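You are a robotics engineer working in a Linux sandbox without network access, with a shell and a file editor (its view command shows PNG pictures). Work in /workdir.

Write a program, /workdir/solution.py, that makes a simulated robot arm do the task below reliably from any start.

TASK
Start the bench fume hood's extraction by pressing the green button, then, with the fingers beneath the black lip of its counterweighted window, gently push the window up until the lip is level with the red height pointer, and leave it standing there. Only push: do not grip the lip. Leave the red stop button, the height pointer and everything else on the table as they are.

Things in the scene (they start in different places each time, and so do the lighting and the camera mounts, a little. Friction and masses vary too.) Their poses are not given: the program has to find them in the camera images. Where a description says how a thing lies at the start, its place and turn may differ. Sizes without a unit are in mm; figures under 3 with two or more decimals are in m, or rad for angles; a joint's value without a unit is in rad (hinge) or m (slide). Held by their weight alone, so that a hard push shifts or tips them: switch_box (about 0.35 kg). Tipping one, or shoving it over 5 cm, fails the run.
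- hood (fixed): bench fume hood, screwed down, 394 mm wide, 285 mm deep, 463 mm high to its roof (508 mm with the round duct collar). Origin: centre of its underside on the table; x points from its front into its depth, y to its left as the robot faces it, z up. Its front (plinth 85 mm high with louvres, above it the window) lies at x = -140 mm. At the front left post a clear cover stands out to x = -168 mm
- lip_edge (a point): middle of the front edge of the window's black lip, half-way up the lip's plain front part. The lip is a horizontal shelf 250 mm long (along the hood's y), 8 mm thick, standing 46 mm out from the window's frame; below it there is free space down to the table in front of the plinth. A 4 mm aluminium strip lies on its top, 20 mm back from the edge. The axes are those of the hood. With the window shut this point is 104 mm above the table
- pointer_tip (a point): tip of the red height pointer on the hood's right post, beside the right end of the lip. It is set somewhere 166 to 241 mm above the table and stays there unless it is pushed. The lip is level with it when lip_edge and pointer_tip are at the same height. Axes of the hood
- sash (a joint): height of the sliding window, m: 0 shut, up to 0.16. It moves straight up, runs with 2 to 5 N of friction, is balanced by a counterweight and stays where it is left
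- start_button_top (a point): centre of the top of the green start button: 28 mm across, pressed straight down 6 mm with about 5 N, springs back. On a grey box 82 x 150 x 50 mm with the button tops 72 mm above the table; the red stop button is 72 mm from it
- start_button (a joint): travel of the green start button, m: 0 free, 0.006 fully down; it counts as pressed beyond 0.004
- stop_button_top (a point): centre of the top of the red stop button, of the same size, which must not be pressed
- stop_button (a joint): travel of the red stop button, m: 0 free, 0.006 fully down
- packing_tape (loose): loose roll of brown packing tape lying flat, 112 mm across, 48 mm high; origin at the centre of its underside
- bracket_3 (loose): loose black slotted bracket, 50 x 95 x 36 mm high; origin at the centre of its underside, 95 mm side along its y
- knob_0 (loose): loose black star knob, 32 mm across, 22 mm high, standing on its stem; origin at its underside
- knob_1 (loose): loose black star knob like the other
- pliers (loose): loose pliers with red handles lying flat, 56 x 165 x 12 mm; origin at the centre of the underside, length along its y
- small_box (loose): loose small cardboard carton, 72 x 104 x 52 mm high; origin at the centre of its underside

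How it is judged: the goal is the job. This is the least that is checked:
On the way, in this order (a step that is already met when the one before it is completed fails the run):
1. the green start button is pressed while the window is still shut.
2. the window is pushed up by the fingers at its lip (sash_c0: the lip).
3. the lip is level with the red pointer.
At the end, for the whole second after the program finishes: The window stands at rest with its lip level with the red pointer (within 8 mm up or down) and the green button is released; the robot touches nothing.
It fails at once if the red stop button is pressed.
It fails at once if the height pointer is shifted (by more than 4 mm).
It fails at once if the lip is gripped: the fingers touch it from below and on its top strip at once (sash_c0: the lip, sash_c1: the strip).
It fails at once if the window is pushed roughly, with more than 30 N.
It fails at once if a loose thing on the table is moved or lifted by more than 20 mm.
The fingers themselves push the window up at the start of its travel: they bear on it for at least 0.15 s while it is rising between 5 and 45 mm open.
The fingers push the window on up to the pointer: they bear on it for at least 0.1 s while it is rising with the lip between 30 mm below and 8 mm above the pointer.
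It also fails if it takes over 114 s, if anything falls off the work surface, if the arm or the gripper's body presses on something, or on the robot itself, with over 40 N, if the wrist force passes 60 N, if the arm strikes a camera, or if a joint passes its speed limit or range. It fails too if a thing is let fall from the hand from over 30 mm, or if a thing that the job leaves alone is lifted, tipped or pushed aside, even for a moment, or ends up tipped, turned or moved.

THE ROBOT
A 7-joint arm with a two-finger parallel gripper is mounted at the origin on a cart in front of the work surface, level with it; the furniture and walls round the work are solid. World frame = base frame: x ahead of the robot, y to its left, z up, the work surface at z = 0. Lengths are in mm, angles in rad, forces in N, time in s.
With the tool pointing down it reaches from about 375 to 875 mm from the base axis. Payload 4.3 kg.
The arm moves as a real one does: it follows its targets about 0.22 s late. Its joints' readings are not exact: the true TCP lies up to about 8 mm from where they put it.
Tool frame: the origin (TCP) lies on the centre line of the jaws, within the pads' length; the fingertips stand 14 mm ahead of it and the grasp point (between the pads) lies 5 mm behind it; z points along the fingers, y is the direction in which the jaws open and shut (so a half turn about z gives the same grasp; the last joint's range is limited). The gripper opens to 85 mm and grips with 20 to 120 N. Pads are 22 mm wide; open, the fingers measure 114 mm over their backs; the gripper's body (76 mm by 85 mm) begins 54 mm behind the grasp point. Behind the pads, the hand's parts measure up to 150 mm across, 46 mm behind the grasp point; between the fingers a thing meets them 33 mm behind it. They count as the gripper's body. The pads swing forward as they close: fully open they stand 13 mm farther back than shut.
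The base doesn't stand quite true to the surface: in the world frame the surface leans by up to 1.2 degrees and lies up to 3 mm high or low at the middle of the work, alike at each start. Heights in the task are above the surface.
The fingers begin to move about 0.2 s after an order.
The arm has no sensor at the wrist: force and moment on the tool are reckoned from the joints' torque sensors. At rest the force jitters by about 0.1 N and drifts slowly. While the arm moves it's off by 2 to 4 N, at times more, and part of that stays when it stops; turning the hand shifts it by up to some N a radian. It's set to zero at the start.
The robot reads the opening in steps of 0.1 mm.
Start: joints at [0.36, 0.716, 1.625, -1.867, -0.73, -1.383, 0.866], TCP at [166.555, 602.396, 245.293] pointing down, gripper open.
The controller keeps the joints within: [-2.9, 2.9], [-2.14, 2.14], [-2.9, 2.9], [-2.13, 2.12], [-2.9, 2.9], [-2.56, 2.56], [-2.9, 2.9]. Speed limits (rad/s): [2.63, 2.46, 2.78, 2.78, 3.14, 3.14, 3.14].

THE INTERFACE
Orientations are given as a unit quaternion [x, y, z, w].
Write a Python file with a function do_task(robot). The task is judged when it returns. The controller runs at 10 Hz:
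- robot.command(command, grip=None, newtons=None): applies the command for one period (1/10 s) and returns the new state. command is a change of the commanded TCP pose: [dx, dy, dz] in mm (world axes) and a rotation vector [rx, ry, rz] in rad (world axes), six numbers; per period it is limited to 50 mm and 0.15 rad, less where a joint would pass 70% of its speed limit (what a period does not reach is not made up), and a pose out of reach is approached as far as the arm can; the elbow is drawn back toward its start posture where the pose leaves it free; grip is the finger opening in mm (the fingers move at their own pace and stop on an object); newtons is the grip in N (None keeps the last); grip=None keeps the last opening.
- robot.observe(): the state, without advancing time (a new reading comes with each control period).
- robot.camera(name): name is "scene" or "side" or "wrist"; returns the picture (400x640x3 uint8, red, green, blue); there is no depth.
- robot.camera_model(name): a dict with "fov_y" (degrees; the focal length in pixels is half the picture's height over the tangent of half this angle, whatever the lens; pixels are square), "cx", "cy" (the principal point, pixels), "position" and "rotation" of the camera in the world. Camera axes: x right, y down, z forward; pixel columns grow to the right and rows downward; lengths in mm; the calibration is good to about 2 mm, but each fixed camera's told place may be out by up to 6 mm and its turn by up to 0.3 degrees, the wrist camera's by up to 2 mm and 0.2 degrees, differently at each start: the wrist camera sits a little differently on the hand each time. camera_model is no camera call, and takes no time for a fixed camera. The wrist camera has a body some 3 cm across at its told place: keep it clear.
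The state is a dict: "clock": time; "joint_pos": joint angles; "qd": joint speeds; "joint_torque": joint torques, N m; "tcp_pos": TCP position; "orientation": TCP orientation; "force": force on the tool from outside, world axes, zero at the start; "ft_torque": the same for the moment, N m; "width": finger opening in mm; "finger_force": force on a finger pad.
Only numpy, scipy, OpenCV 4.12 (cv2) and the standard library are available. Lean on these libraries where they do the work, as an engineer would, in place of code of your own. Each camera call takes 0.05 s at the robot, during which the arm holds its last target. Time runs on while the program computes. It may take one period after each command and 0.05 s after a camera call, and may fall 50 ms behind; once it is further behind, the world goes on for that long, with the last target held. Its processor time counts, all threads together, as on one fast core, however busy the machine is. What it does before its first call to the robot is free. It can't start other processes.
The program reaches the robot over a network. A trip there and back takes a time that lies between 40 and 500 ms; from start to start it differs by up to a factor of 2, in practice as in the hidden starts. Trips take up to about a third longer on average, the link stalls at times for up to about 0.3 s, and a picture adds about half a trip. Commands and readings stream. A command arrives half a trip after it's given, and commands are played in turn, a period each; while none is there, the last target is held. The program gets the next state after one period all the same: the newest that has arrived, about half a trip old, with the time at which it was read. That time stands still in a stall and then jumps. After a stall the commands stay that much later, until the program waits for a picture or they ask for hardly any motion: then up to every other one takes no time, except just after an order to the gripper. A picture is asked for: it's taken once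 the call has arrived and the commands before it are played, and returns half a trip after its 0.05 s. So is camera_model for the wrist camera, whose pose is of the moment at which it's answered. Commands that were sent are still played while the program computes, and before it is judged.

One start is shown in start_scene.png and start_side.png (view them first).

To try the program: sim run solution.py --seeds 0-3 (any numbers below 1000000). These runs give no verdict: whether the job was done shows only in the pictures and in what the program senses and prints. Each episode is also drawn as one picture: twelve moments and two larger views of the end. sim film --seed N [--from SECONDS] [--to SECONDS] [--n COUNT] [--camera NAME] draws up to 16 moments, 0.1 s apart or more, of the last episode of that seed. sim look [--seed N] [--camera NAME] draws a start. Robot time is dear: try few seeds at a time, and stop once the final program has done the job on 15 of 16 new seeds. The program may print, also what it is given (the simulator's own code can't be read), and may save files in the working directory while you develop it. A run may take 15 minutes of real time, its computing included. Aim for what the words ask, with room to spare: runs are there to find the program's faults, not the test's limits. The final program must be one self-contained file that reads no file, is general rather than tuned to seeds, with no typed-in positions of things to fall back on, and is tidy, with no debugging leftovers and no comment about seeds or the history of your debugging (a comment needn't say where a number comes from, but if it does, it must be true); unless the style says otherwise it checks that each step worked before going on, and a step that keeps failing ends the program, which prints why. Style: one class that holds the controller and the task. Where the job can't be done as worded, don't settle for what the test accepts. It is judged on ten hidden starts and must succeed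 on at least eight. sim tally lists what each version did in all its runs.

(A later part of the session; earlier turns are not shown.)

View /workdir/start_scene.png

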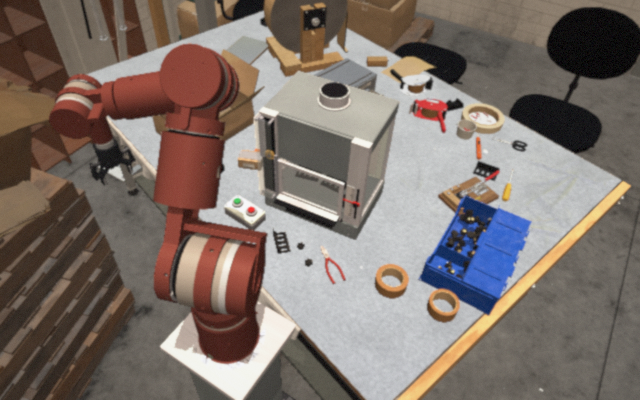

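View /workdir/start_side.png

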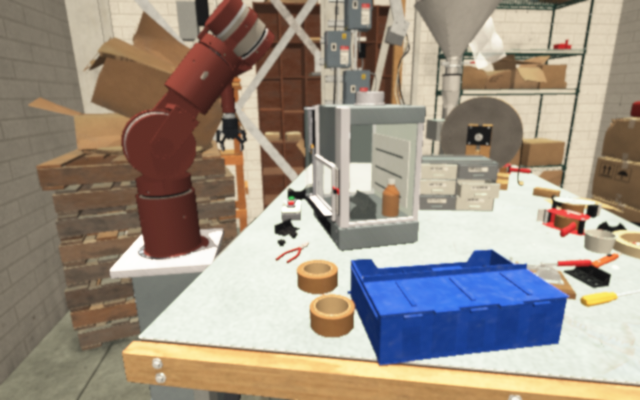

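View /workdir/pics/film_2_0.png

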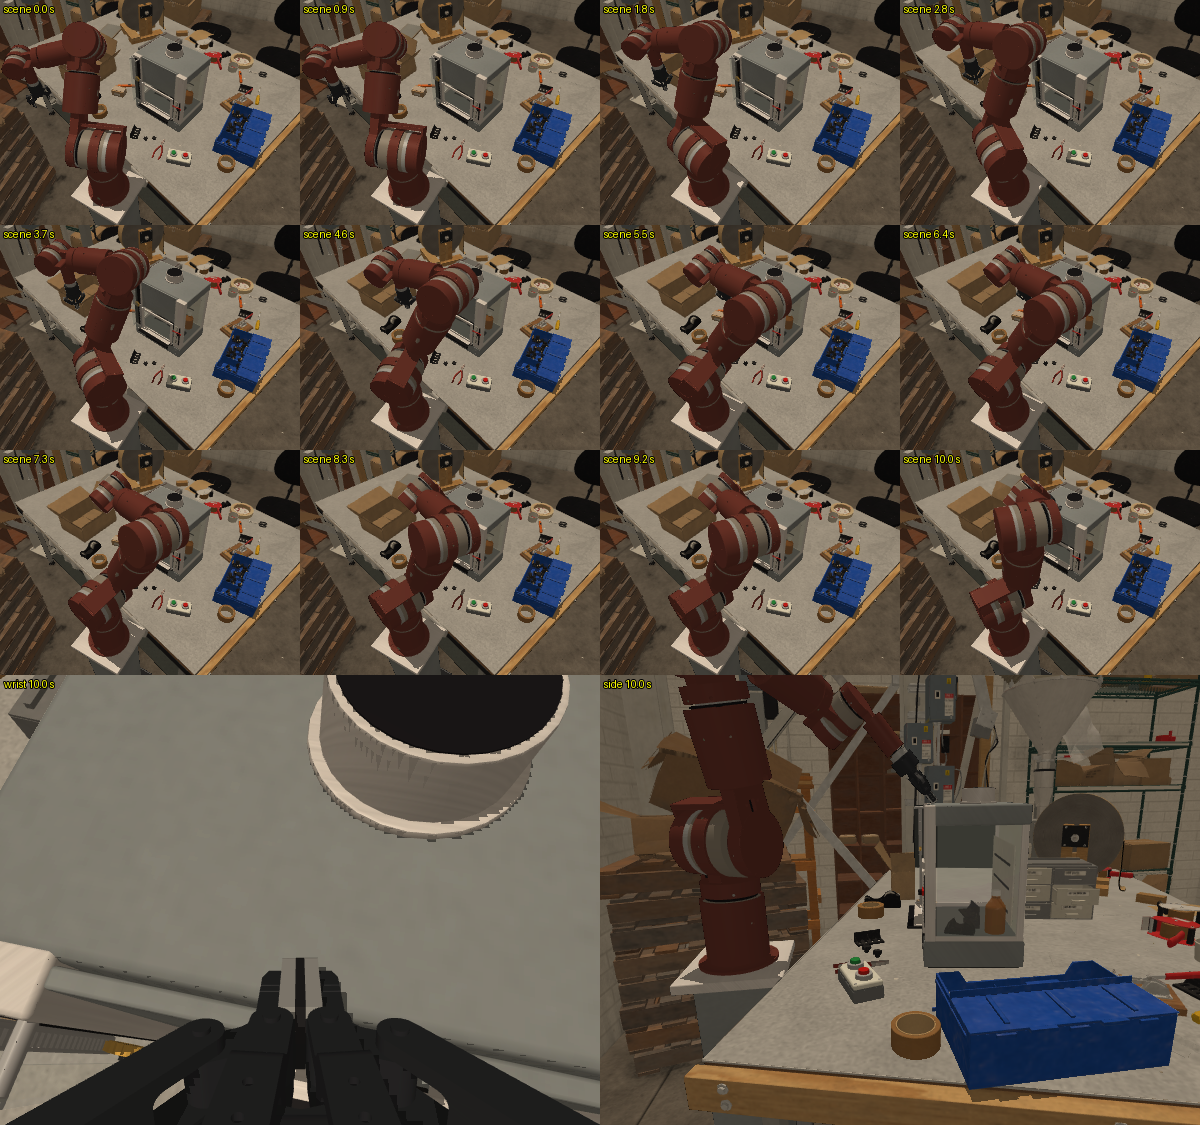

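```bash
cd /workdir; cat lib0.txt > p1.py; cat >> p1.py <<'E'
def do_task(robot):
    a=A(robot);D=np.radians
    for p,Rr in [([220,640,380],ori(D(70),D(90))),([260,700,450],ori(D(40),D(65))),([260,600,450],ori(D(0),D(55))),
                 ([330,560,420],R.from_rotvec([0,0,-.5])*ori(D(0),D(50))*R.from_rotvec([0,0,.7])),([300,480,350],ori(D(50),D(105))),([350,400,300],ori(D(50),D(90)))]:
        a.go(p,Rr,v=30,w=.1);a.wait(5);save('k')
        if np.linalg.norm(a.st['tcp_pos']-a.p)>15: break
    a.pic('wrist','scene');save('k')
E
sim run p1.py --seeds 0; ls d
```

```text
seed 0: stopped at 2.02 s: the arm or the gripper's body pressed on something with over 40 N (gripper body on cardboard_sheets_c3) (2.02 s)
  peaks (forces smoothed over 0.04 s; joint_speed as a share of its limit): {'wrist_N': 52.33, 'joint_speed': 0.24}
  printed:
    1.3 err [-0.  -0.6 -1.3] [-0.    -0.001  0.001] q [ 0.4   0.67  1.63 -1.47 -0.68 -1.68  0.73] F [ 0.7  0.2 -0.5]
seed 0 drawn, picture: /workdir/pics/film_3_0.png
1 run
k_1799220384696.pkl
p0_1799220252190.pkl
```

View /workdir/pics/film_3_0.png

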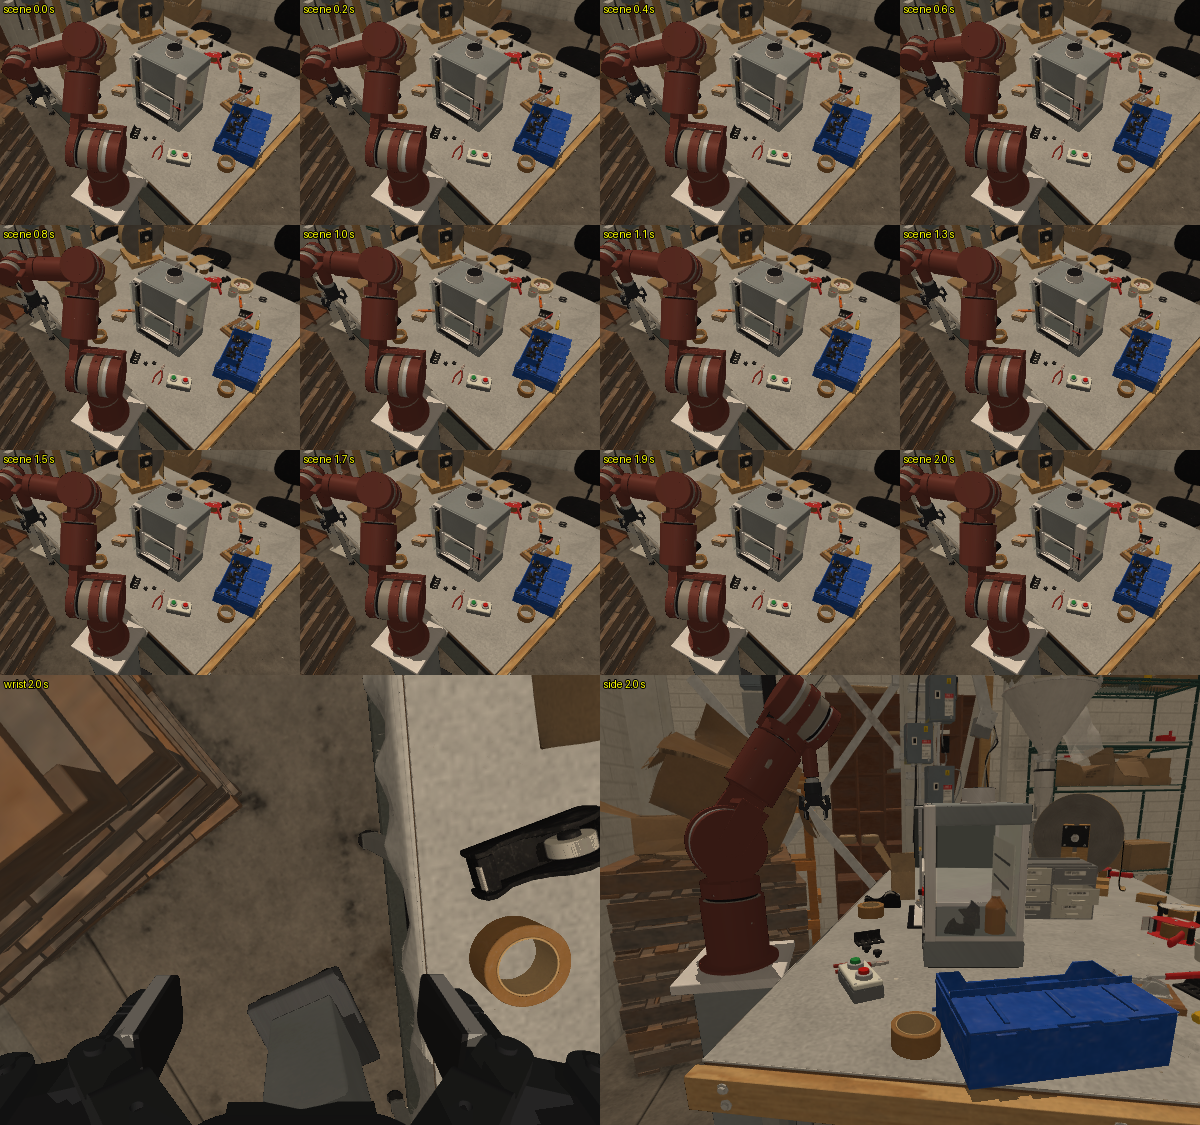

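```bash
cd /workdir; cat lib0.txt > p1.py; cat >> p1.py <<'E'
def do_task(robot):
    a=A(robot);D=np.radians
    for p,Rr in [([300,480,330],ori(D(55),D(90))),([360,420,330],ori(D(10),D(75))),([380,400,250],ori(D(-30),D(60))),
                 ([420,330,230],ori(D(-50),D(50))*R.from_rotvec([0,0,-.5])),([420,250,260],ori(D(0),D(100))),([440,0,250],ori(D(0),D(90))),([400,-250,220],ori(D(-30),D(90)))]:
        a.go(p,Rr,v=30,w=.1,grip=0);a.wait(5);a.pic('wrist');save('k')
        if np.linalg.norm(a.st['tcp_pos']-a.p)>15: break
    a.pic('scene','side');save('k')
E
rm d/k_*; sim run p1.py --seeds 0; ls d
```

```text
seed 0: ran (14.61 s)
  peaks (forces smoothed over 0.04 s; joint_speed as a share of its limit): {'wrist_N': 2.14, 'joint_speed': 0.44}
  printed:
    1.5 err [-1.   0.8 -0.5] [-0.    -0.002  0.002] q [-0.13  0.49  1.82 -1.9  -0.48 -1.39  0.85] F [ 2.2 -0.3 -0.4]
    3.8 err [ 0.4 -0.1  0.7] [ 0.     0.001 -0.001] q [-0.74  0.05  2.22 -2.12 -0.34 -1.01  1.49] F [ 4.6 -5.6  1. ]
    6.0 err [ 0.1 -0.4  0.4] [-0.001  0.001  0.004] q [-1.1  -0.43  2.61 -2.09 -0.31 -0.95  2.26] F [  5.2 -12.1   3.6]
    7.6 err [-0.6  0.9  0.5] [ 0.004 -0.002 -0.002] q [-1.26 -0.6   2.67 -2.02 -0.28 -1.08  1.99] F [ 6.9 -9.4  3.4]
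    10.0 err [ 1.  -2.5  0.9] [ 0.    -0.005 -0.005] q [-1.86 -0.31  2.77 -1.89  0.28 -1.09  0.77] F [ 5.8 -9.6 -1.3]
    12.3 err [19.   7.1 10.6] [0.005 0.015 0.002] q [-2.29 -0.1   2.9  -2.12  0.05 -0.93  0.58] F [ 6.4 -6.3 -1.2]
seed 0 drawn, picture: /workdir/pics/film_4_0.png
1 run
k_1799220419966.pkl
k_1799220425821.pkl
k_1799220431003.pkl
k_1799220435137.pkl
k_1799220441018.pkl
k_1799220447685.pkl
k_1799220451162.pkl
p0_1799220252190.pkl
```

```bash
cd /workdir; cat > fit.py <<'E'
import pickle,glob,numpy as np,cv2
from scipy.spatial.transform import Rotation as R
from scipy.optimize import least_squares
np.set_printoptions(precision=3,suppress=True,linewidth=150)
L,P=pickle.load(open(sorted(glob.glob('d/k_*'))[-1],'rb'))
q=np.array([l[0]['joint_pos'] for l in L]);p=np.array([l[0]['tcp_pos'] for l in L]);o=R.from_quat([l[0]['orientation'] for l in L])
def fkR(q,ax):
    Rs=[R.identity(len(q))]
    for i in range(7): Rs.append(Rs[-1]*R.from_rotvec(q[:,i:i+1]*ax[i]))
    return Rs
import itertools
best=[]
for sg in itertools.product([1,-1],repeat=6):
  for b in ([0,1,0],[1,0,0]):
    ax=np.array([[0,0,1],b]*3+[[0,0,1]],float)*np.r_[1,sg][:,None]
    E=fkR(q,ax)[-1].inv()*o
    best.append(((E*E.mean().inv()).magnitude().mean(),ax,E.mean().as_matrix()))
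best.sort(key=lambda t:t[0])
for b in best[:2]: print(b)
ax=best[0][1];Rs=fkR(q,ax)
A=np.concatenate([r.as_matrix() for r in Rs],axis=2).reshape(-1,24)
x=np.linalg.lstsq(A,p.ravel(),rcond=1e-6)[0];print(x.reshape(8,3),np.abs(A@x-p.ravel()).max())
cv2.imwrite('m.png',np.vstack([np.hstack([P[i][1],P[i+1][1]]) for i in range(0,8,2)])[:,:,::-1])
E
python3 fit.py
```

View /workdir/m.png

View /workdir/pics/film_4_0.png

```text
(np.float64(2.9804247806753504e-16), array([[ 0.,  0.,  1.],
       [ 0.,  1.,  0.],
       [ 0.,  0.,  1.],
       [-0., -1., -0.],
       [ 0.,  0.,  1.],
       [-0., -1., -0.],
       [ 0.,  0.,  1.]]), array([[-1., -0., -0.],
       [ 0., -1.,  0.],
       [-0., -0.,  1.]]))
(np.float64(0.24205791922686884), array([[ 0.,  0.,  1.],
       [ 0.,  1.,  0.],
       [ 0.,  0.,  1.],
       [ 0.,  1.,  0.],
       [-0., -0., -1.],
       [ 0.,  1.,  0.],
       [ 0.,  0.,  1.]]), array([[-0.98 , -0.197,  0.013],
       [ 0.197, -0.977,  0.074],
       [-0.002,  0.076,  0.997]]))
[[  0.     -0.    182.325]
 [  0.     55.25  182.325]
 [  0.     55.25  246.055]
 [ -0.    -45.    246.055]
 [  0.    -45.    195.63 ]
 [ -0.    -34.6   195.63 ]
 [ -0.    -34.6   179.43 ]
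 [ -0.      0.    179.43 ]] 1.1155520951433573e-12
```

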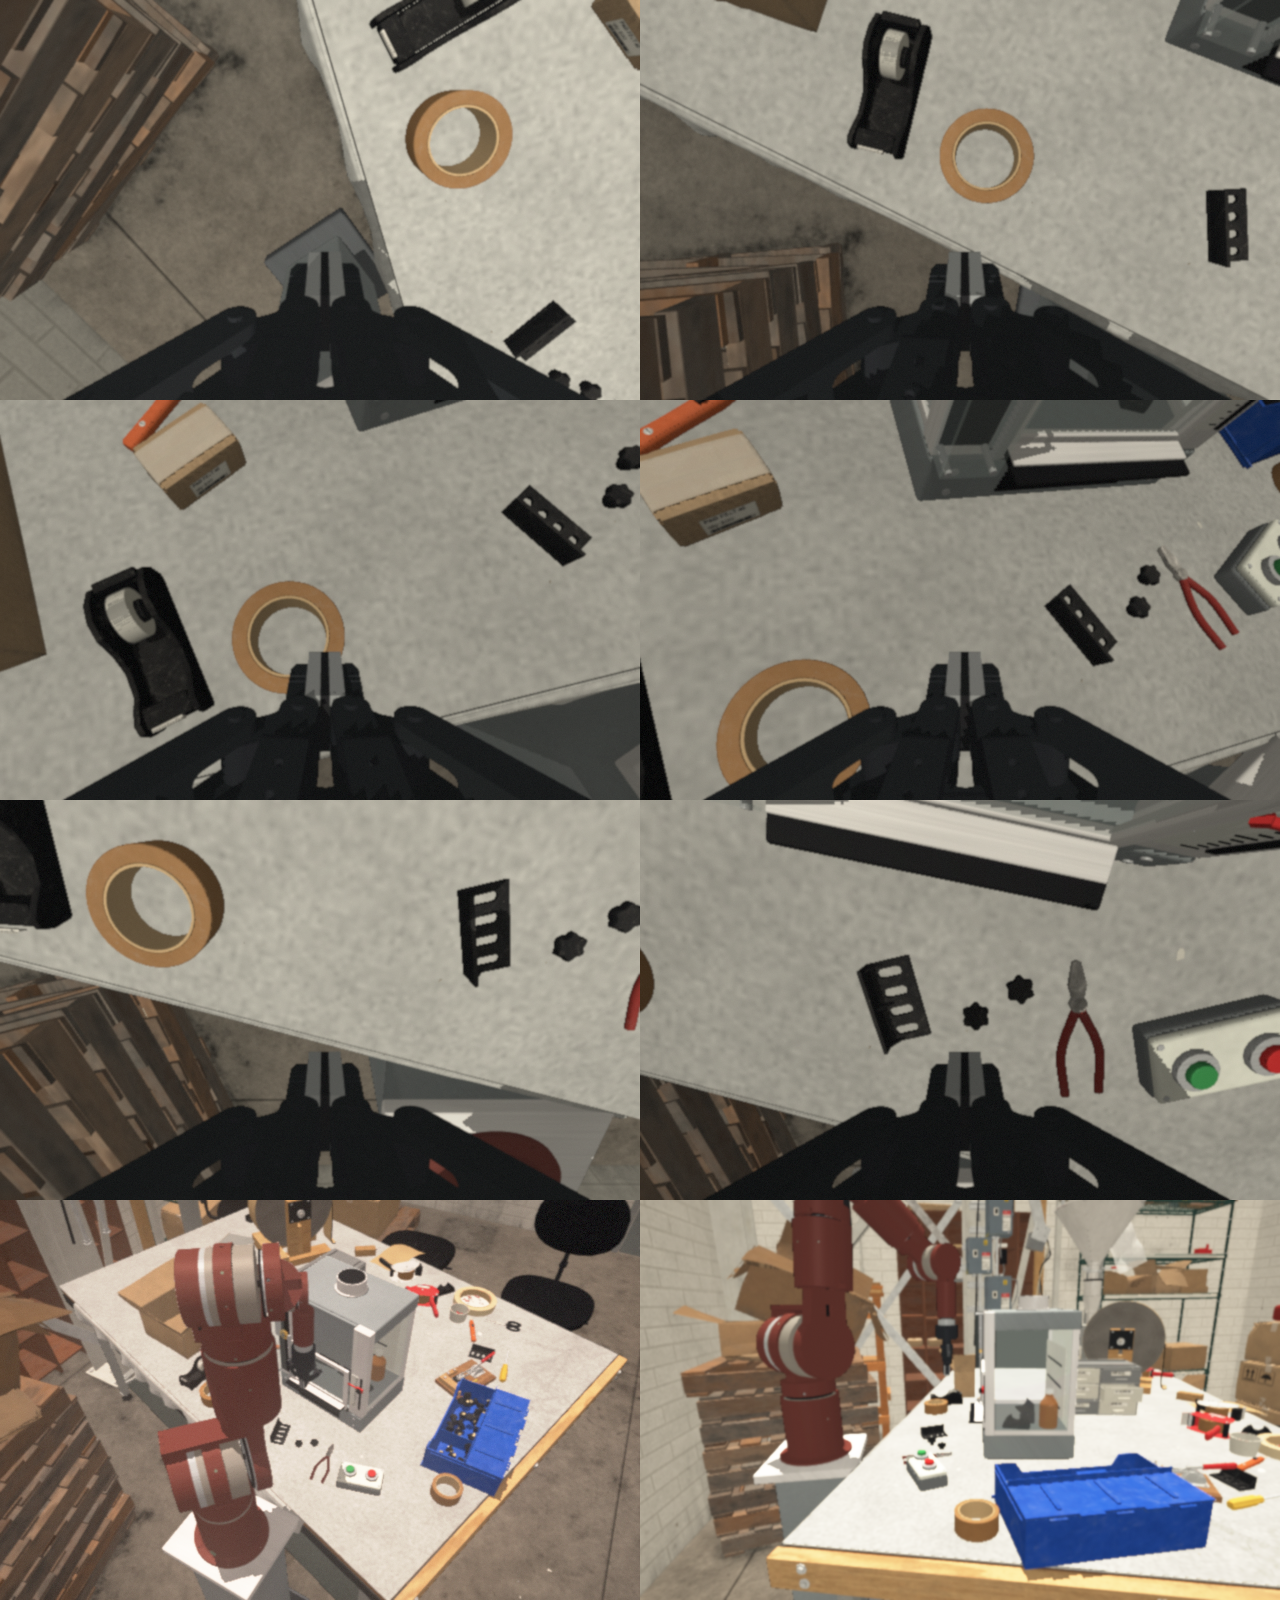

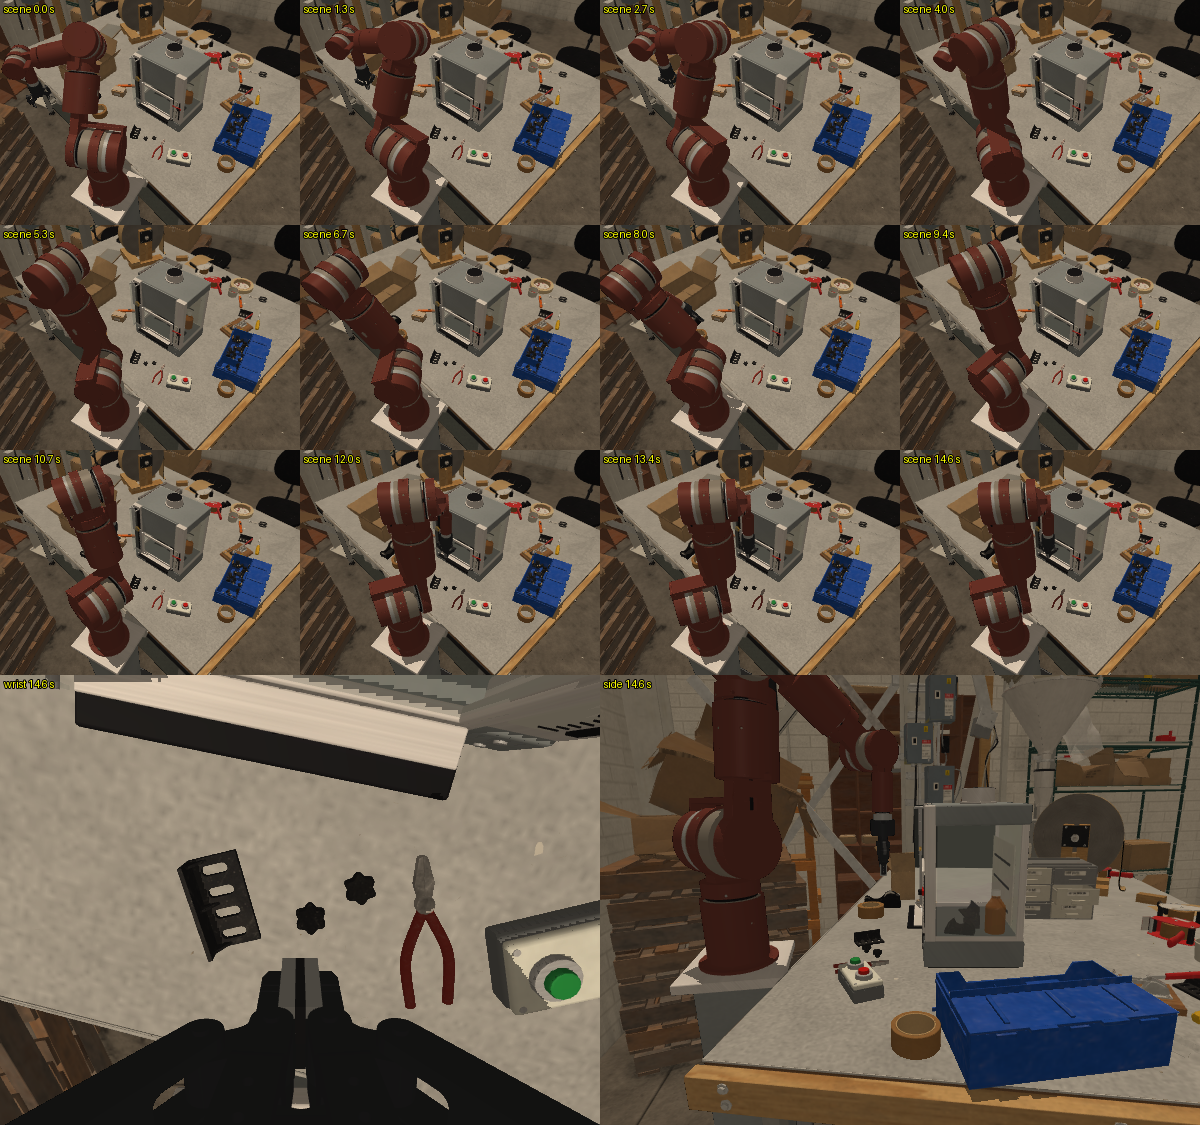

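```bash
cd /workdir; cat > kin.py <<'E'
import numpy as np
from scipy.spatial.transform import Rotation as R
AX=np.array([[0,0,1],[0,1,0],[0,0,1],[0,-1,0],[0,0,1],[0,-1,0],[0,0,1.]])
OFF=np.array([[0,0,0],[0,0,364.65],[0,110.5,0],[0,0,492.11],[0,-90,0],[0,0,391.26],[0,-69.2,0],[0,0,358.86]])
Q0=np.array([0.36,0.716,1.625,-1.867,-0.73,-1.383,0.866])
LO=-np.array([2.9,2.14,2.9,2.13,2.9,2.56,2.9]);HI=np.array([2.9,2.14,2.9,2.12,2.9,2.56,2.9])
def rot(a,t):
    c,s=np.cos(t),np.sin(t)
    if a[2]: return np.array([[c,-s,0],[s,c,0],[0,0,1]])
    s*=a[1]; return np.array([[c,0,s],[0,1,0],[-s,0,c]])
def fk(q):
    M=np.eye(3);p=np.zeros(3);P=[];A=[]
    for i in range(7):
        p=p+M@OFF[i];P.append(p);A.append(M@AX[i]);M=M@rot(AX[i],q[i])
    p=p+M@OFF[7];P=np.array(P);A=np.array(A)
    J=np.r_[np.cross(A,p-P).T/1000,A.T]
    return p,M*[-1,-1,1],J,P
def ori(yaw,pitch):
    z=np.array([np.cos(yaw)*np.cos(pitch),np.sin(yaw)*np.cos(pitch),-np.sin(pitch)])
    y=np.array([np.sin(yaw),-np.cos(yaw),0])
    return R.from_matrix(np.c_[np.cross(y,z),y,z])
E
cat > a1.py <<'E'
import pickle,glob
from kin import *
np.set_printoptions(precision=3,suppress=True,linewidth=170)
L,P=pickle.load(open(sorted(glob.glob('d/k_*'))[-1],'rb'))
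for i,(s,p,o) in enumerate(L):
    q=s['joint_pos'];pp,M,J,_=fk(q);n=np.linalg.svd(J)[2][-1];n*=np.sign(n[2]-n[0])
    print(i,round(s['clock'],2),q,'null vel %.3f  pull %.3f'%(n@s['qd'],n@(Q0-q)),n,np.abs(pp-s['tcp_pos']).max().round(2),'|qd|%.2f'%np.linalg.norm(s['qd']))
E
python3 a1.py
```

```text
0 0.03 [ 0.36   0.716  1.624 -1.867 -0.73  -1.383  0.866] null vel 0.000  pull 0.000 [-0.192  0.42   0.596 -0.076 -0.332 -0.422  0.37 ] 0.0 |qd|0.00
1 0.13 [ 0.36   0.716  1.624 -1.867 -0.73  -1.383  0.866] null vel -0.001  pull 0.000 [-0.192  0.42   0.596 -0.076 -0.332 -0.422  0.37 ] 0.0 |qd|0.00
2 0.24 [ 0.359  0.716  1.624 -1.867 -0.73  -1.383  0.866] null vel 0.001  pull 0.000 [-0.192  0.42   0.596 -0.076 -0.332 -0.422  0.37 ] 0.0 |qd|0.01
3 0.33 [ 0.354  0.714  1.625 -1.867 -0.727 -1.383  0.866] null vel -0.007  pull 0.000 [-0.192  0.42   0.596 -0.076 -0.332 -0.421  0.371] 0.0 |qd|0.16
4 0.44 [ 0.331  0.701  1.635 -1.871 -0.711 -1.383  0.868] null vel 0.002  pull 0.000 [-0.19   0.422  0.596 -0.076 -0.332 -0.416  0.377] 0.0 |qd|0.43
5 0.53 [ 0.296  0.681  1.65  -1.88  -0.691 -1.379  0.87 ] null vel 0.005  pull 0.000 [-0.187  0.424  0.594 -0.075 -0.331 -0.411  0.385] 0.0 |qd|0.61
6 0.63 [ 0.246  0.653  1.67  -1.891 -0.664 -1.376  0.871] null vel 0.003  pull 0.000 [-0.183  0.428  0.591 -0.073 -0.33  -0.404  0.395] 0.0 |qd|0.75
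7 0.73 [ 0.185  0.622  1.693 -1.899 -0.631 -1.375  0.871] null vel 0.009  pull 0.001 [-0.176  0.432  0.588 -0.072 -0.33  -0.395  0.407] 0.0 |qd|0.85
8 0.83 [ 0.118  0.589  1.72  -1.905 -0.596 -1.374  0.871] null vel 0.015  pull 0.002 [-0.168  0.437  0.584 -0.07  -0.331 -0.385  0.42 ] 0.0 |qd|0.88
9 0.93 [ 0.049  0.558  1.747 -1.908 -0.563 -1.374  0.867] null vel -0.001  pull 0.007 [-0.158  0.443  0.579 -0.068 -0.335 -0.375  0.432] 0.0 |qd|0.84
10 1.03 [-0.013  0.531  1.771 -1.908 -0.534 -1.374  0.861] null vel -0.006  pull 0.014 [-0.147  0.448  0.572 -0.067 -0.339 -0.367  0.443] 0.0 |qd|0.71
11 1.13 [-0.065  0.51   1.791 -1.908 -0.511 -1.376  0.857] null vel 0.014  pull 0.020 [-0.137  0.453  0.566 -0.066 -0.343 -0.361  0.451] 0.0 |qd|0.56
12 1.23 [-0.101  0.497  1.805 -1.908 -0.496 -1.381  0.853] null vel 0.016  pull 0.024 [-0.129  0.457  0.561 -0.065 -0.344 -0.358  0.457] 0.0 |qd|0.39
13 1.33 [-0.126  0.489  1.814 -1.908 -0.486 -1.385  0.85 ] null vel 0.022  pull 0.027 [-0.123  0.46   0.558 -0.064 -0.345 -0.356  0.461] 0.0 |qd|0.17
14 1.43 [-0.133  0.488  1.818 -1.906 -0.483 -1.389  0.849] null vel 0.013  pull 0.027 [-0.12   0.462  0.556 -0.064 -0.345 -0.356  0.462] 0.0 |qd|0.05
15 1.53 [-0.134  0.488  1.82  -1.904 -0.482 -1.39   0.849] null vel 0.012  pull 0.028 [-0.118  0.462  0.555 -0.064 -0.346 -0.355  0.463] 0.0 |qd|0.03
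16 2.03 [-0.138  0.491  1.825 -1.903 -0.481 -1.394  0.85 ] null vel 0.004  pull 0.026 [-0.113  0.465  0.552 -0.063 -0.347 -0.357  0.463] 0.0 |qd|0.01
17 2.14 [-0.138  0.491  1.825 -1.903 -0.481 -1.395  0.85 ] null vel 0.006  pull 0.025 [-0.113  0.465  0.552 -0.063 -0.347 -0.357  0.463] 0.0 |qd|0.01
18 2.23 [-0.139  0.491  1.826 -1.903 -0.481 -1.395  0.852] null vel 0.025  pull 0.024 [-0.112  0.465  0.551 -0.063 -0.347 -0.358  0.463] 0.0 |qd|0.04
19 2.33 [-0.143  0.49   1.827 -1.903 -0.481 -1.394  0.862] null vel 0.051  pull 0.021 [-0.111  0.466  0.55  -0.063 -0.348 -0.358  0.464] 0.0 |qd|0.17
20 2.43 [-0.155  0.48   1.831 -1.907 -0.48  -1.379  0.881] null vel -0.001  pull 0.021 [-0.109  0.466  0.547 -0.063 -0.353 -0.357  0.464] 0.0 |qd|0.42
21 2.53 [-0.175  0.459  1.837 -1.923 -0.474 -1.354  0.912] null vel 0.004  pull 0.023 [-0.109  0.466  0.543 -0.063 -0.357 -0.354  0.468] 0.0 |qd|0.61
22 2.63 [-0.203  0.429  1.845 -1.945 -0.467 -1.325  0.953] null vel 0.009  pull 0.023 [-0.11   0.466  0.538 -0.063 -0.361 -0.351  0.472] 0.0 |qd|0.77
23 2.73 [-0.234  0.395  1.855 -1.966 -0.458 -1.291  0.999] null vel 0.002  pull 0.024 [-0.111  0.466  0.533 -0.063 -0.368 -0.347  0.477] 0.0 |qd|0.89
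24 2.83 [-0.276  0.35   1.868 -1.992 -0.444 -1.247  1.057] null vel 0.000  pull 0.025 [-0.112  0.464  0.526 -0.063 -0.377 -0.339  0.485] 0.0 |qd|0.98
25 2.93 [-0.319  0.302  1.882 -2.016 -0.429 -1.202  1.115] null vel -0.014  pull 0.026 [-0.112  0.461  0.518 -0.064 -0.388 -0.33   0.493] 0.0 |qd|1.06
26 3.04 [-0.371  0.244  1.902 -2.041 -0.408 -1.152  1.178] null vel -0.034  pull 0.030 [-0.11   0.459  0.506 -0.065 -0.403 -0.318  0.504] 0.0 |qd|1.12
27 3.14 [-0.427  0.186  1.928 -2.062 -0.383 -1.106  1.231] null vel -0.051  pull 0.053 [-0.095  0.46   0.483 -0.066 -0.423 -0.306  0.518] 0.0 |qd|1.18
28 3.23 [-0.49   0.131  1.968 -2.077 -0.357 -1.068  1.278] null vel 0.023  pull 0.169 [-0.014  0.486  0.395 -0.069 -0.467 -0.305  0.54 ] 0.0 |qd|1.35
29 3.33 [-0.567  0.085  2.035 -2.089 -0.338 -1.04   1.331] null vel 0.234  pull -0.655 [-0.3   -0.528 -0.021  0.076  0.521  0.301 -0.513] 0.0 |qd|1.41
30 3.43 [-0.646  0.056  2.121 -2.101 -0.336 -1.025  1.395] null vel 0.607  pull -1.154 [-0.602 -0.388  0.475  0.069  0.379  0.193 -0.274] 0.0 |qd|1.09
31 3.52 [-0.692  0.05   2.173 -2.109 -0.336 -1.019  1.438] null vel 0.465  pull -1.254 [-0.642 -0.317  0.578  0.068  0.305  0.146 -0.185] 0.0 |qd|0.72
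32 3.63 [-0.724  0.048  2.209 -2.114 -0.338 -1.016  1.469] null vel 0.216  pull -1.302 [-0.651 -0.29   0.61   0.069  0.275  0.128 -0.152] 0.0 |qd|0.34
33 3.73 [-0.735  0.048  2.22  -2.115 -0.341 -1.014  1.482] null vel 0.035  pull -1.316 [-0.653 -0.283  0.618  0.07   0.267  0.124 -0.143] 0.0 |qd|0.11
34 3.83 [-0.737  0.048  2.222 -2.116 -0.343 -1.013  1.488] null vel -0.001  pull -1.317 [-0.653 -0.282  0.619  0.07   0.265  0.124 -0.142] 0.0 |qd|0.04
35 4.33 [-0.739  0.047  2.228 -2.118 -0.345 -1.012  1.492] null vel 0.006  pull -1.323 [-0.654 -0.277  0.624  0.07   0.26   0.121 -0.135] 0.0 |qd|0.01
36 4.42 [-0.739  0.047  2.228 -2.118 -0.345 -1.012  1.492] null vel 0.005  pull -1.323 [-0.654 -0.277  0.624  0.07   0.26   0.121 -0.135] 0.0 |qd|0.01
37 4.53 [-0.742  0.046  2.23  -2.118 -0.345 -1.01   1.494] null vel 0.073  pull -1.328 [-0.655 -0.272  0.629  0.07   0.255  0.117 -0.13 ] 0.0 |qd|0.10
38 4.62 [-0.754  0.036  2.241 -2.119 -0.345 -1.004  1.504] null vel 0.316  pull -1.350 [-0.66  -0.241  0.658  0.068  0.224  0.095 -0.094] 0.0 |qd|0.39
39 4.72 [-0.788  0.011  2.275 -2.121 -0.336 -0.992  1.529] null vel 0.728  pull -1.390 [-0.66  -0.17   0.712  0.066  0.149  0.045 -0.014] 0.0 |qd|0.84
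40 4.83 [-0.851 -0.029  2.345 -2.121 -0.328 -0.979  1.581] null vel 1.114  pull -1.440 [-0.644 -0.086  0.751  0.066  0.054 -0.015  0.078] 0.0 |qd|1.28
41 4.92 [-0.918 -0.066  2.424 -2.121 -0.328 -0.971  1.648] null vel 1.288  pull -1.500 [-0.627 -0.039  0.762  0.071 -0.007 -0.052  0.131] 0.0 |qd|1.50
42 5.03 [-0.99  -0.108  2.513 -2.121 -0.332 -0.965  1.739] null vel 1.209  pull -1.578 [-0.612 -0.007  0.762  0.079 -0.056 -0.084  0.167] 0.0 |qd|1.50
43 5.12 [-1.048 -0.152  2.584 -2.121 -0.343 -0.964  1.839] null vel 0.917  pull -1.638 [-0.597  0.017  0.759  0.085 -0.096 -0.112  0.196] 0.0 |qd|1.33
44 5.22 [-1.083 -0.197  2.626 -2.121 -0.351 -0.962  1.936] null vel 0.505  pull -1.656 [-0.578  0.045  0.754  0.085 -0.134 -0.141  0.226] 0.0 |qd|1.09
45 5.33 [-1.096 -0.246  2.637 -2.121 -0.352 -0.959  2.022] null vel 0.192  pull -1.626 [-0.552  0.079  0.745  0.08  -0.174 -0.169  0.262] 0.0 |qd|0.94
46 5.42 [-1.097 -0.291  2.635 -2.121 -0.351 -0.957  2.09 ] null vel 0.105  pull -1.575 [-0.526  0.112  0.733  0.074 -0.209 -0.193  0.295] 0.0 |qd|0.83
47 5.52 [-1.097 -0.338  2.63  -2.118 -0.341 -0.955  2.15 ] null vel 0.030  pull -1.516 [-0.498  0.143  0.718  0.066 -0.244 -0.211  0.328] 0.0 |qd|0.71
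48 5.62 [-1.097 -0.381  2.623 -2.11  -0.327 -0.954  2.198] null vel 0.004  pull -1.458 [-0.472  0.169  0.702  0.058 -0.274 -0.223  0.357] 0.0 |qd|0.53
49 5.73 [-1.097 -0.411  2.617 -2.101 -0.317 -0.954  2.23 ] null vel -0.009  pull -1.418 [-0.455  0.186  0.69   0.052 -0.295 -0.228  0.375] 0.0 |qd|0.32
50 5.83 [-1.097 -0.423  2.613 -2.095 -0.311 -0.954  2.244] null vel -0.014  pull -1.400 [-0.447  0.192  0.685  0.049 -0.304 -0.229  0.383] 0.0 |qd|0.16
51 5.93 [-1.097 -0.425  2.609 -2.091 -0.308 -0.954  2.252] null vel -0.004  pull -1.394 [-0.445  0.194  0.683  0.048 -0.308 -0.228  0.386] 0.0 |qd|0.06
52 6.02 [-1.097 -0.425  2.607 -2.089 -0.307 -0.954  2.255] null vel -0.002  pull -1.393 [-0.444  0.195  0.683  0.048 -0.309 -0.227  0.387] 0.0 |qd|0.03
53 6.52 [-1.097 -0.427  2.605 -2.087 -0.305 -0.954  2.258] null vel -0.002  pull -1.390 [-0.442  0.196  0.682  0.047 -0.311 -0.227  0.388] 0.0 |qd|0.01
54 6.62 [-1.097 -0.428  2.605 -2.087 -0.305 -0.954  2.258] null vel -0.001  pull -1.389 [-0.442  0.196  0.682  0.047 -0.311 -0.227  0.388] 0.0 |qd|0.01
55 6.72 [-1.097 -0.429  2.605 -2.086 -0.304 -0.954  2.257] null vel -0.035  pull -1.386 [-0.441  0.197  0.681  0.047 -0.312 -0.227  0.389] 0.0 |qd|0.08
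56 6.82 [-1.101 -0.434  2.606 -2.083 -0.301 -0.959  2.242] null vel -0.036  pull -1.378 [-0.439  0.198  0.68   0.046 -0.313 -0.228  0.391] 0.0 |qd|0.30
57 6.92 [-1.118 -0.449  2.611 -2.074 -0.295 -0.976  2.211] null vel 0.008  pull -1.367 [-0.436  0.202  0.679  0.046 -0.315 -0.23   0.393] 0.0 |qd|0.56
58 7.03 [-1.149 -0.477  2.625 -2.059 -0.287 -1.     2.162] null vel 0.014  pull -1.351 [-0.43   0.207  0.675  0.047 -0.319 -0.234  0.398] 0.0 |qd|0.75
59 7.12 [-1.183 -0.511  2.639 -2.045 -0.282 -1.026  2.11 ] null vel 0.009  pull -1.331 [-0.423  0.213  0.67   0.048 -0.324 -0.24   0.402] 0.0 |qd|0.78
60 7.22 [-1.214 -0.546  2.651 -2.032 -0.28  -1.049  2.063] null vel 0.003  pull -1.308 [-0.416  0.22   0.664  0.048 -0.329 -0.247  0.407] 0.0 |qd|0.67
61 7.33 [-1.238 -0.575  2.661 -2.023 -0.28  -1.067  2.028] null vel -0.001  pull -1.289 [-0.411  0.225  0.66   0.048 -0.332 -0.253  0.41 ] 0.0 |qd|0.45
62 7.42 [-1.252 -0.591  2.667 -2.018 -0.28  -1.077  2.007] null vel 0.000  pull -1.278 [-0.408  0.228  0.657  0.048 -0.334 -0.257  0.412] 0.0 |qd|0.21
63 7.53 [-1.257 -0.595  2.67  -2.017 -0.28  -1.082  1.996] null vel 0.001  pull -1.278 [-0.408  0.228  0.657  0.049 -0.333 -0.258  0.412] 0.0 |qd|0.08
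64 7.62 [-1.258 -0.595  2.671 -2.017 -0.28  -1.084  1.992] null vel -0.003  pull -1.279 [-0.409  0.228  0.658  0.049 -0.332 -0.259  0.411] 0.0 |qd|0.03
65 8.12 [-1.26  -0.595  2.673 -2.016 -0.28  -1.086  1.988] null vel 0.001  pull -1.283 [-0.409  0.227  0.658  0.05  -0.331 -0.259  0.411] 0.0 |qd|0.00
66 8.22 [-1.26  -0.595  2.673 -2.016 -0.28  -1.086  1.988] null vel 0.001  pull -1.283 [-0.409  0.227  0.658  0.05  -0.331 -0.259  0.411] 0.0 |qd|0.00
67 8.32 [-1.261 -0.595  2.673 -2.016 -0.28  -1.086  1.987] null vel -0.006  pull -1.283 [-0.41   0.227  0.658  0.05  -0.331 -0.259  0.41 ] 0.0 |qd|0.04
68 8.42 [-1.263 -0.593  2.674 -2.016 -0.28  -1.086  1.98 ] null vel 0.005  pull -1.287 [-0.411  0.225  0.659  0.05  -0.33  -0.258  0.409] 0.0 |qd|0.14
69 8.52 [-1.27  -0.577  2.678 -2.018 -0.28  -1.081  1.963] null vel 0.003  pull -1.308 [-0.417  0.219  0.664  0.052 -0.326 -0.254  0.405] 0.0 |qd|0.39
70 8.62 [-1.284 -0.543  2.685 -2.03  -0.279 -1.065  1.933] null vel 0.020  pull -1.352 [-0.43   0.206  0.672  0.055 -0.317 -0.247  0.396] 0.0 |qd|0.62
71 8.71 [-1.305 -0.501  2.694 -2.044 -0.271 -1.052  1.892] null vel 0.017  pull -1.413 [-0.447  0.188  0.683  0.06  -0.303 -0.235  0.384] 0.0 |qd|0.80
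72 8.81 [-1.337 -0.449  2.708 -2.055 -0.256 -1.036  1.831] null vel 0.022  pull -1.495 [-0.469  0.163  0.697  0.066 -0.284 -0.215  0.368] 0.0 |qd|1.00
73 8.92 [-1.384 -0.391  2.727 -2.061 -0.229 -1.019  1.744] null vel 0.020  pull -1.596 [-0.497  0.131  0.712  0.073 -0.262 -0.188  0.346] 0.0 |qd|1.23
74 9.02 [-1.44  -0.342  2.745 -2.061 -0.189 -1.007  1.641] null vel 0.006  pull -1.689 [-0.521  0.1    0.724  0.079 -0.241 -0.158  0.325] 0.0 |qd|1.44
75 9.12 [-1.505 -0.303  2.763 -2.057 -0.135 -0.999  1.521] null vel -0.002  pull -1.769 [-0.541  0.074  0.731  0.084 -0.222 -0.129  0.307] 0.0 |qd|1.62
76 9.22 [-1.577 -0.278  2.779 -2.039 -0.069 -0.998  1.388] null vel -0.014  pull -1.827 [-0.554  0.054  0.736  0.087 -0.212 -0.101  0.295] 0.0 |qd|1.73
77 9.32 [-1.65  -0.266  2.79  -2.01   0.003 -0.999  1.251] null vel -0.034  pull -1.856 [-0.559  0.042  0.737  0.088 -0.211 -0.076  0.291] 0.0 |qd|1.73
78 9.42 [-1.72  -0.266  2.799 -1.979  0.075 -1.013  1.121] null vel -0.053  pull -1.862 [-0.558  0.038  0.738  0.088 -0.214 -0.056  0.292] 0.0 |qd|1.61
79 9.45 [-1.741 -0.267  2.801 -1.968  0.098 -1.02   1.08 ] null vel -0.063  pull -1.861 [-0.558  0.038  0.739  0.088 -0.215 -0.05   0.293] 0.0 |qd|1.54
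80 9.62 [-1.827 -0.281  2.803 -1.923  0.194 -1.053  0.913] null vel -0.117  pull -1.824 [-0.549  0.042  0.739  0.086 -0.224 -0.025  0.302] 0.0 |qd|1.05
81 9.72 [-1.857 -0.292  2.802 -1.903  0.234 -1.07   0.845] null vel -0.141  pull -1.789 [-0.543  0.048  0.739  0.085 -0.231 -0.015  0.309] 0.0 |qd|0.62
82 9.82 [-1.867 -0.298  2.794 -1.895  0.255 -1.078  0.809] null vel -0.187  pull -1.755 [-0.538  0.053  0.739  0.083 -0.235 -0.009  0.314] 0.0 |qd|0.38
83 9.92 [-1.868 -0.303  2.781 -1.891  0.269 -1.084  0.786] null vel -0.214  pull -1.717 [-0.534  0.059  0.739  0.081 -0.238 -0.005  0.32 ] 0.0 |qd|0.27
84 10.01 [-1.862 -0.306  2.765 -1.89   0.278 -1.087  0.773] null vel -0.231  pull -1.676 [-0.529  0.065  0.739  0.078 -0.241 -0.001  0.325] 0.0 |qd|0.24
85 10.54 [-1.823 -0.317  2.714 -1.889  0.3   -1.091  0.745] null vel -0.005  pull -1.528 [-0.512  0.088  0.737  0.068 -0.253  0.008  0.344] 0.0 |qd|0.01
86 10.64 [-1.823 -0.317  2.714 -1.889  0.3   -1.091  0.745] null vel -0.004  pull -1.528 [-0.512  0.088  0.737  0.068 -0.253  0.008  0.344] 0.0 |qd|0.01
87 10.74 [-1.822 -0.317  2.712 -1.889  0.301 -1.091  0.743] null vel -0.061  pull -1.522 [-0.512  0.089  0.736  0.068 -0.254  0.008  0.345] 0.0 |qd|0.06
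88 10.84 [-1.819 -0.316  2.703 -1.892  0.301 -1.091  0.738] null vel -0.132  pull -1.505 [-0.51   0.092  0.736  0.067 -0.254  0.009  0.346] 0.0 |qd|0.16
89 10.94 [-1.813 -0.309  2.69  -1.907  0.3   -1.085  0.732] null vel -0.137  pull -1.494 [-0.511  0.094  0.737  0.065 -0.25   0.009  0.347] 0.0 |qd|0.33
90 11.04 [-1.81  -0.291  2.677 -1.935  0.287 -1.068  0.725] null vel -0.080  pull -1.512 [-0.517  0.091  0.738  0.065 -0.24   0.005  0.342] 0.0 |qd|0.50
91 11.14 [-1.81  -0.264  2.665 -1.971  0.266 -1.051  0.718] null vel -0.061  pull -1.565 [-0.53   0.082  0.742  0.066 -0.221 -0.001  0.329] 0.0 |qd|0.58
92 11.24 [-1.811 -0.231  2.654 -2.01   0.241 -1.03   0.711] null vel -0.024  pull -1.641 [-0.546  0.067  0.747  0.069 -0.196 -0.007  0.309] 0.0 |qd|0.65
93 11.34 [-1.821 -0.195  2.646 -2.051  0.21  -1.008  0.705] null vel 0.085  pull -1.745 [-0.567  0.046  0.752  0.074 -0.164 -0.012  0.28 ] 0.0 |qd|0.72
94 11.44 [-1.859 -0.159  2.662 -2.09   0.173 -0.987  0.704] null vel 0.823  pull -1.910 [-0.592  0.013  0.755  0.083 -0.124 -0.017  0.237] 0.0 |qd|1.09
95 11.54 [-1.957 -0.129  2.745 -2.115  0.131 -0.97   0.71 ] null vel 1.504  pull -2.167 [-0.621 -0.032  0.75   0.101 -0.086 -0.021  0.183] 0.0 |qd|1.63
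96 11.64 [-2.068 -0.112  2.839 -2.121  0.1   -0.96   0.701] null vel 1.132  pull -2.377 [-0.638 -0.063  0.741  0.116 -0.07  -0.023  0.147] 0.0 |qd|1.27
97 11.73 [-2.145 -0.105  2.879 -2.121  0.082 -0.953  0.677] null vel 0.561  pull -2.476 [-0.644 -0.074  0.737  0.122 -0.066 -0.024  0.133] 0.0 |qd|0.80
98 11.84 [-2.205 -0.103  2.886 -2.121  0.067 -0.946  0.644] null vel 0.258  pull -2.524 [-0.646 -0.077  0.735  0.123 -0.065 -0.025  0.129] 0.0 |qd|0.56
99 11.94 [-2.243 -0.101  2.887 -2.121  0.058 -0.941  0.617] null vel 0.193  pull -2.549 [-0.646 -0.078  0.735  0.123 -0.064 -0.025  0.128] 0.0 |qd|0.42
100 12.04 [-2.27  -0.101  2.89  -2.121  0.052 -0.937  0.596] null vel 0.144  pull -2.567 [-0.647 -0.079  0.735  0.124 -0.064 -0.026  0.127] 0.0 |qd|0.27
101 12.15 [-2.285 -0.101  2.895 -2.121  0.048 -0.934  0.584] null vel 0.078  pull -2.579 [-0.647 -0.079  0.734  0.124 -0.065 -0.026  0.126] 0.0 |qd|0.13
102 12.25 [-2.291 -0.101  2.897 -2.121  0.047 -0.933  0.578] null vel 0.027  pull -2.584 [-0.647 -0.08   0.734  0.124 -0.065 -0.026  0.126] 0.0 |qd|0.05
103 12.34 [-2.293 -0.101  2.898 -2.121  0.046 -0.932  0.576] null vel 0.009  pull -2.586 [-0.647 -0.08   0.734  0.124 -0.065 -0.027  0.126] 0.0 |qd|0.02
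```

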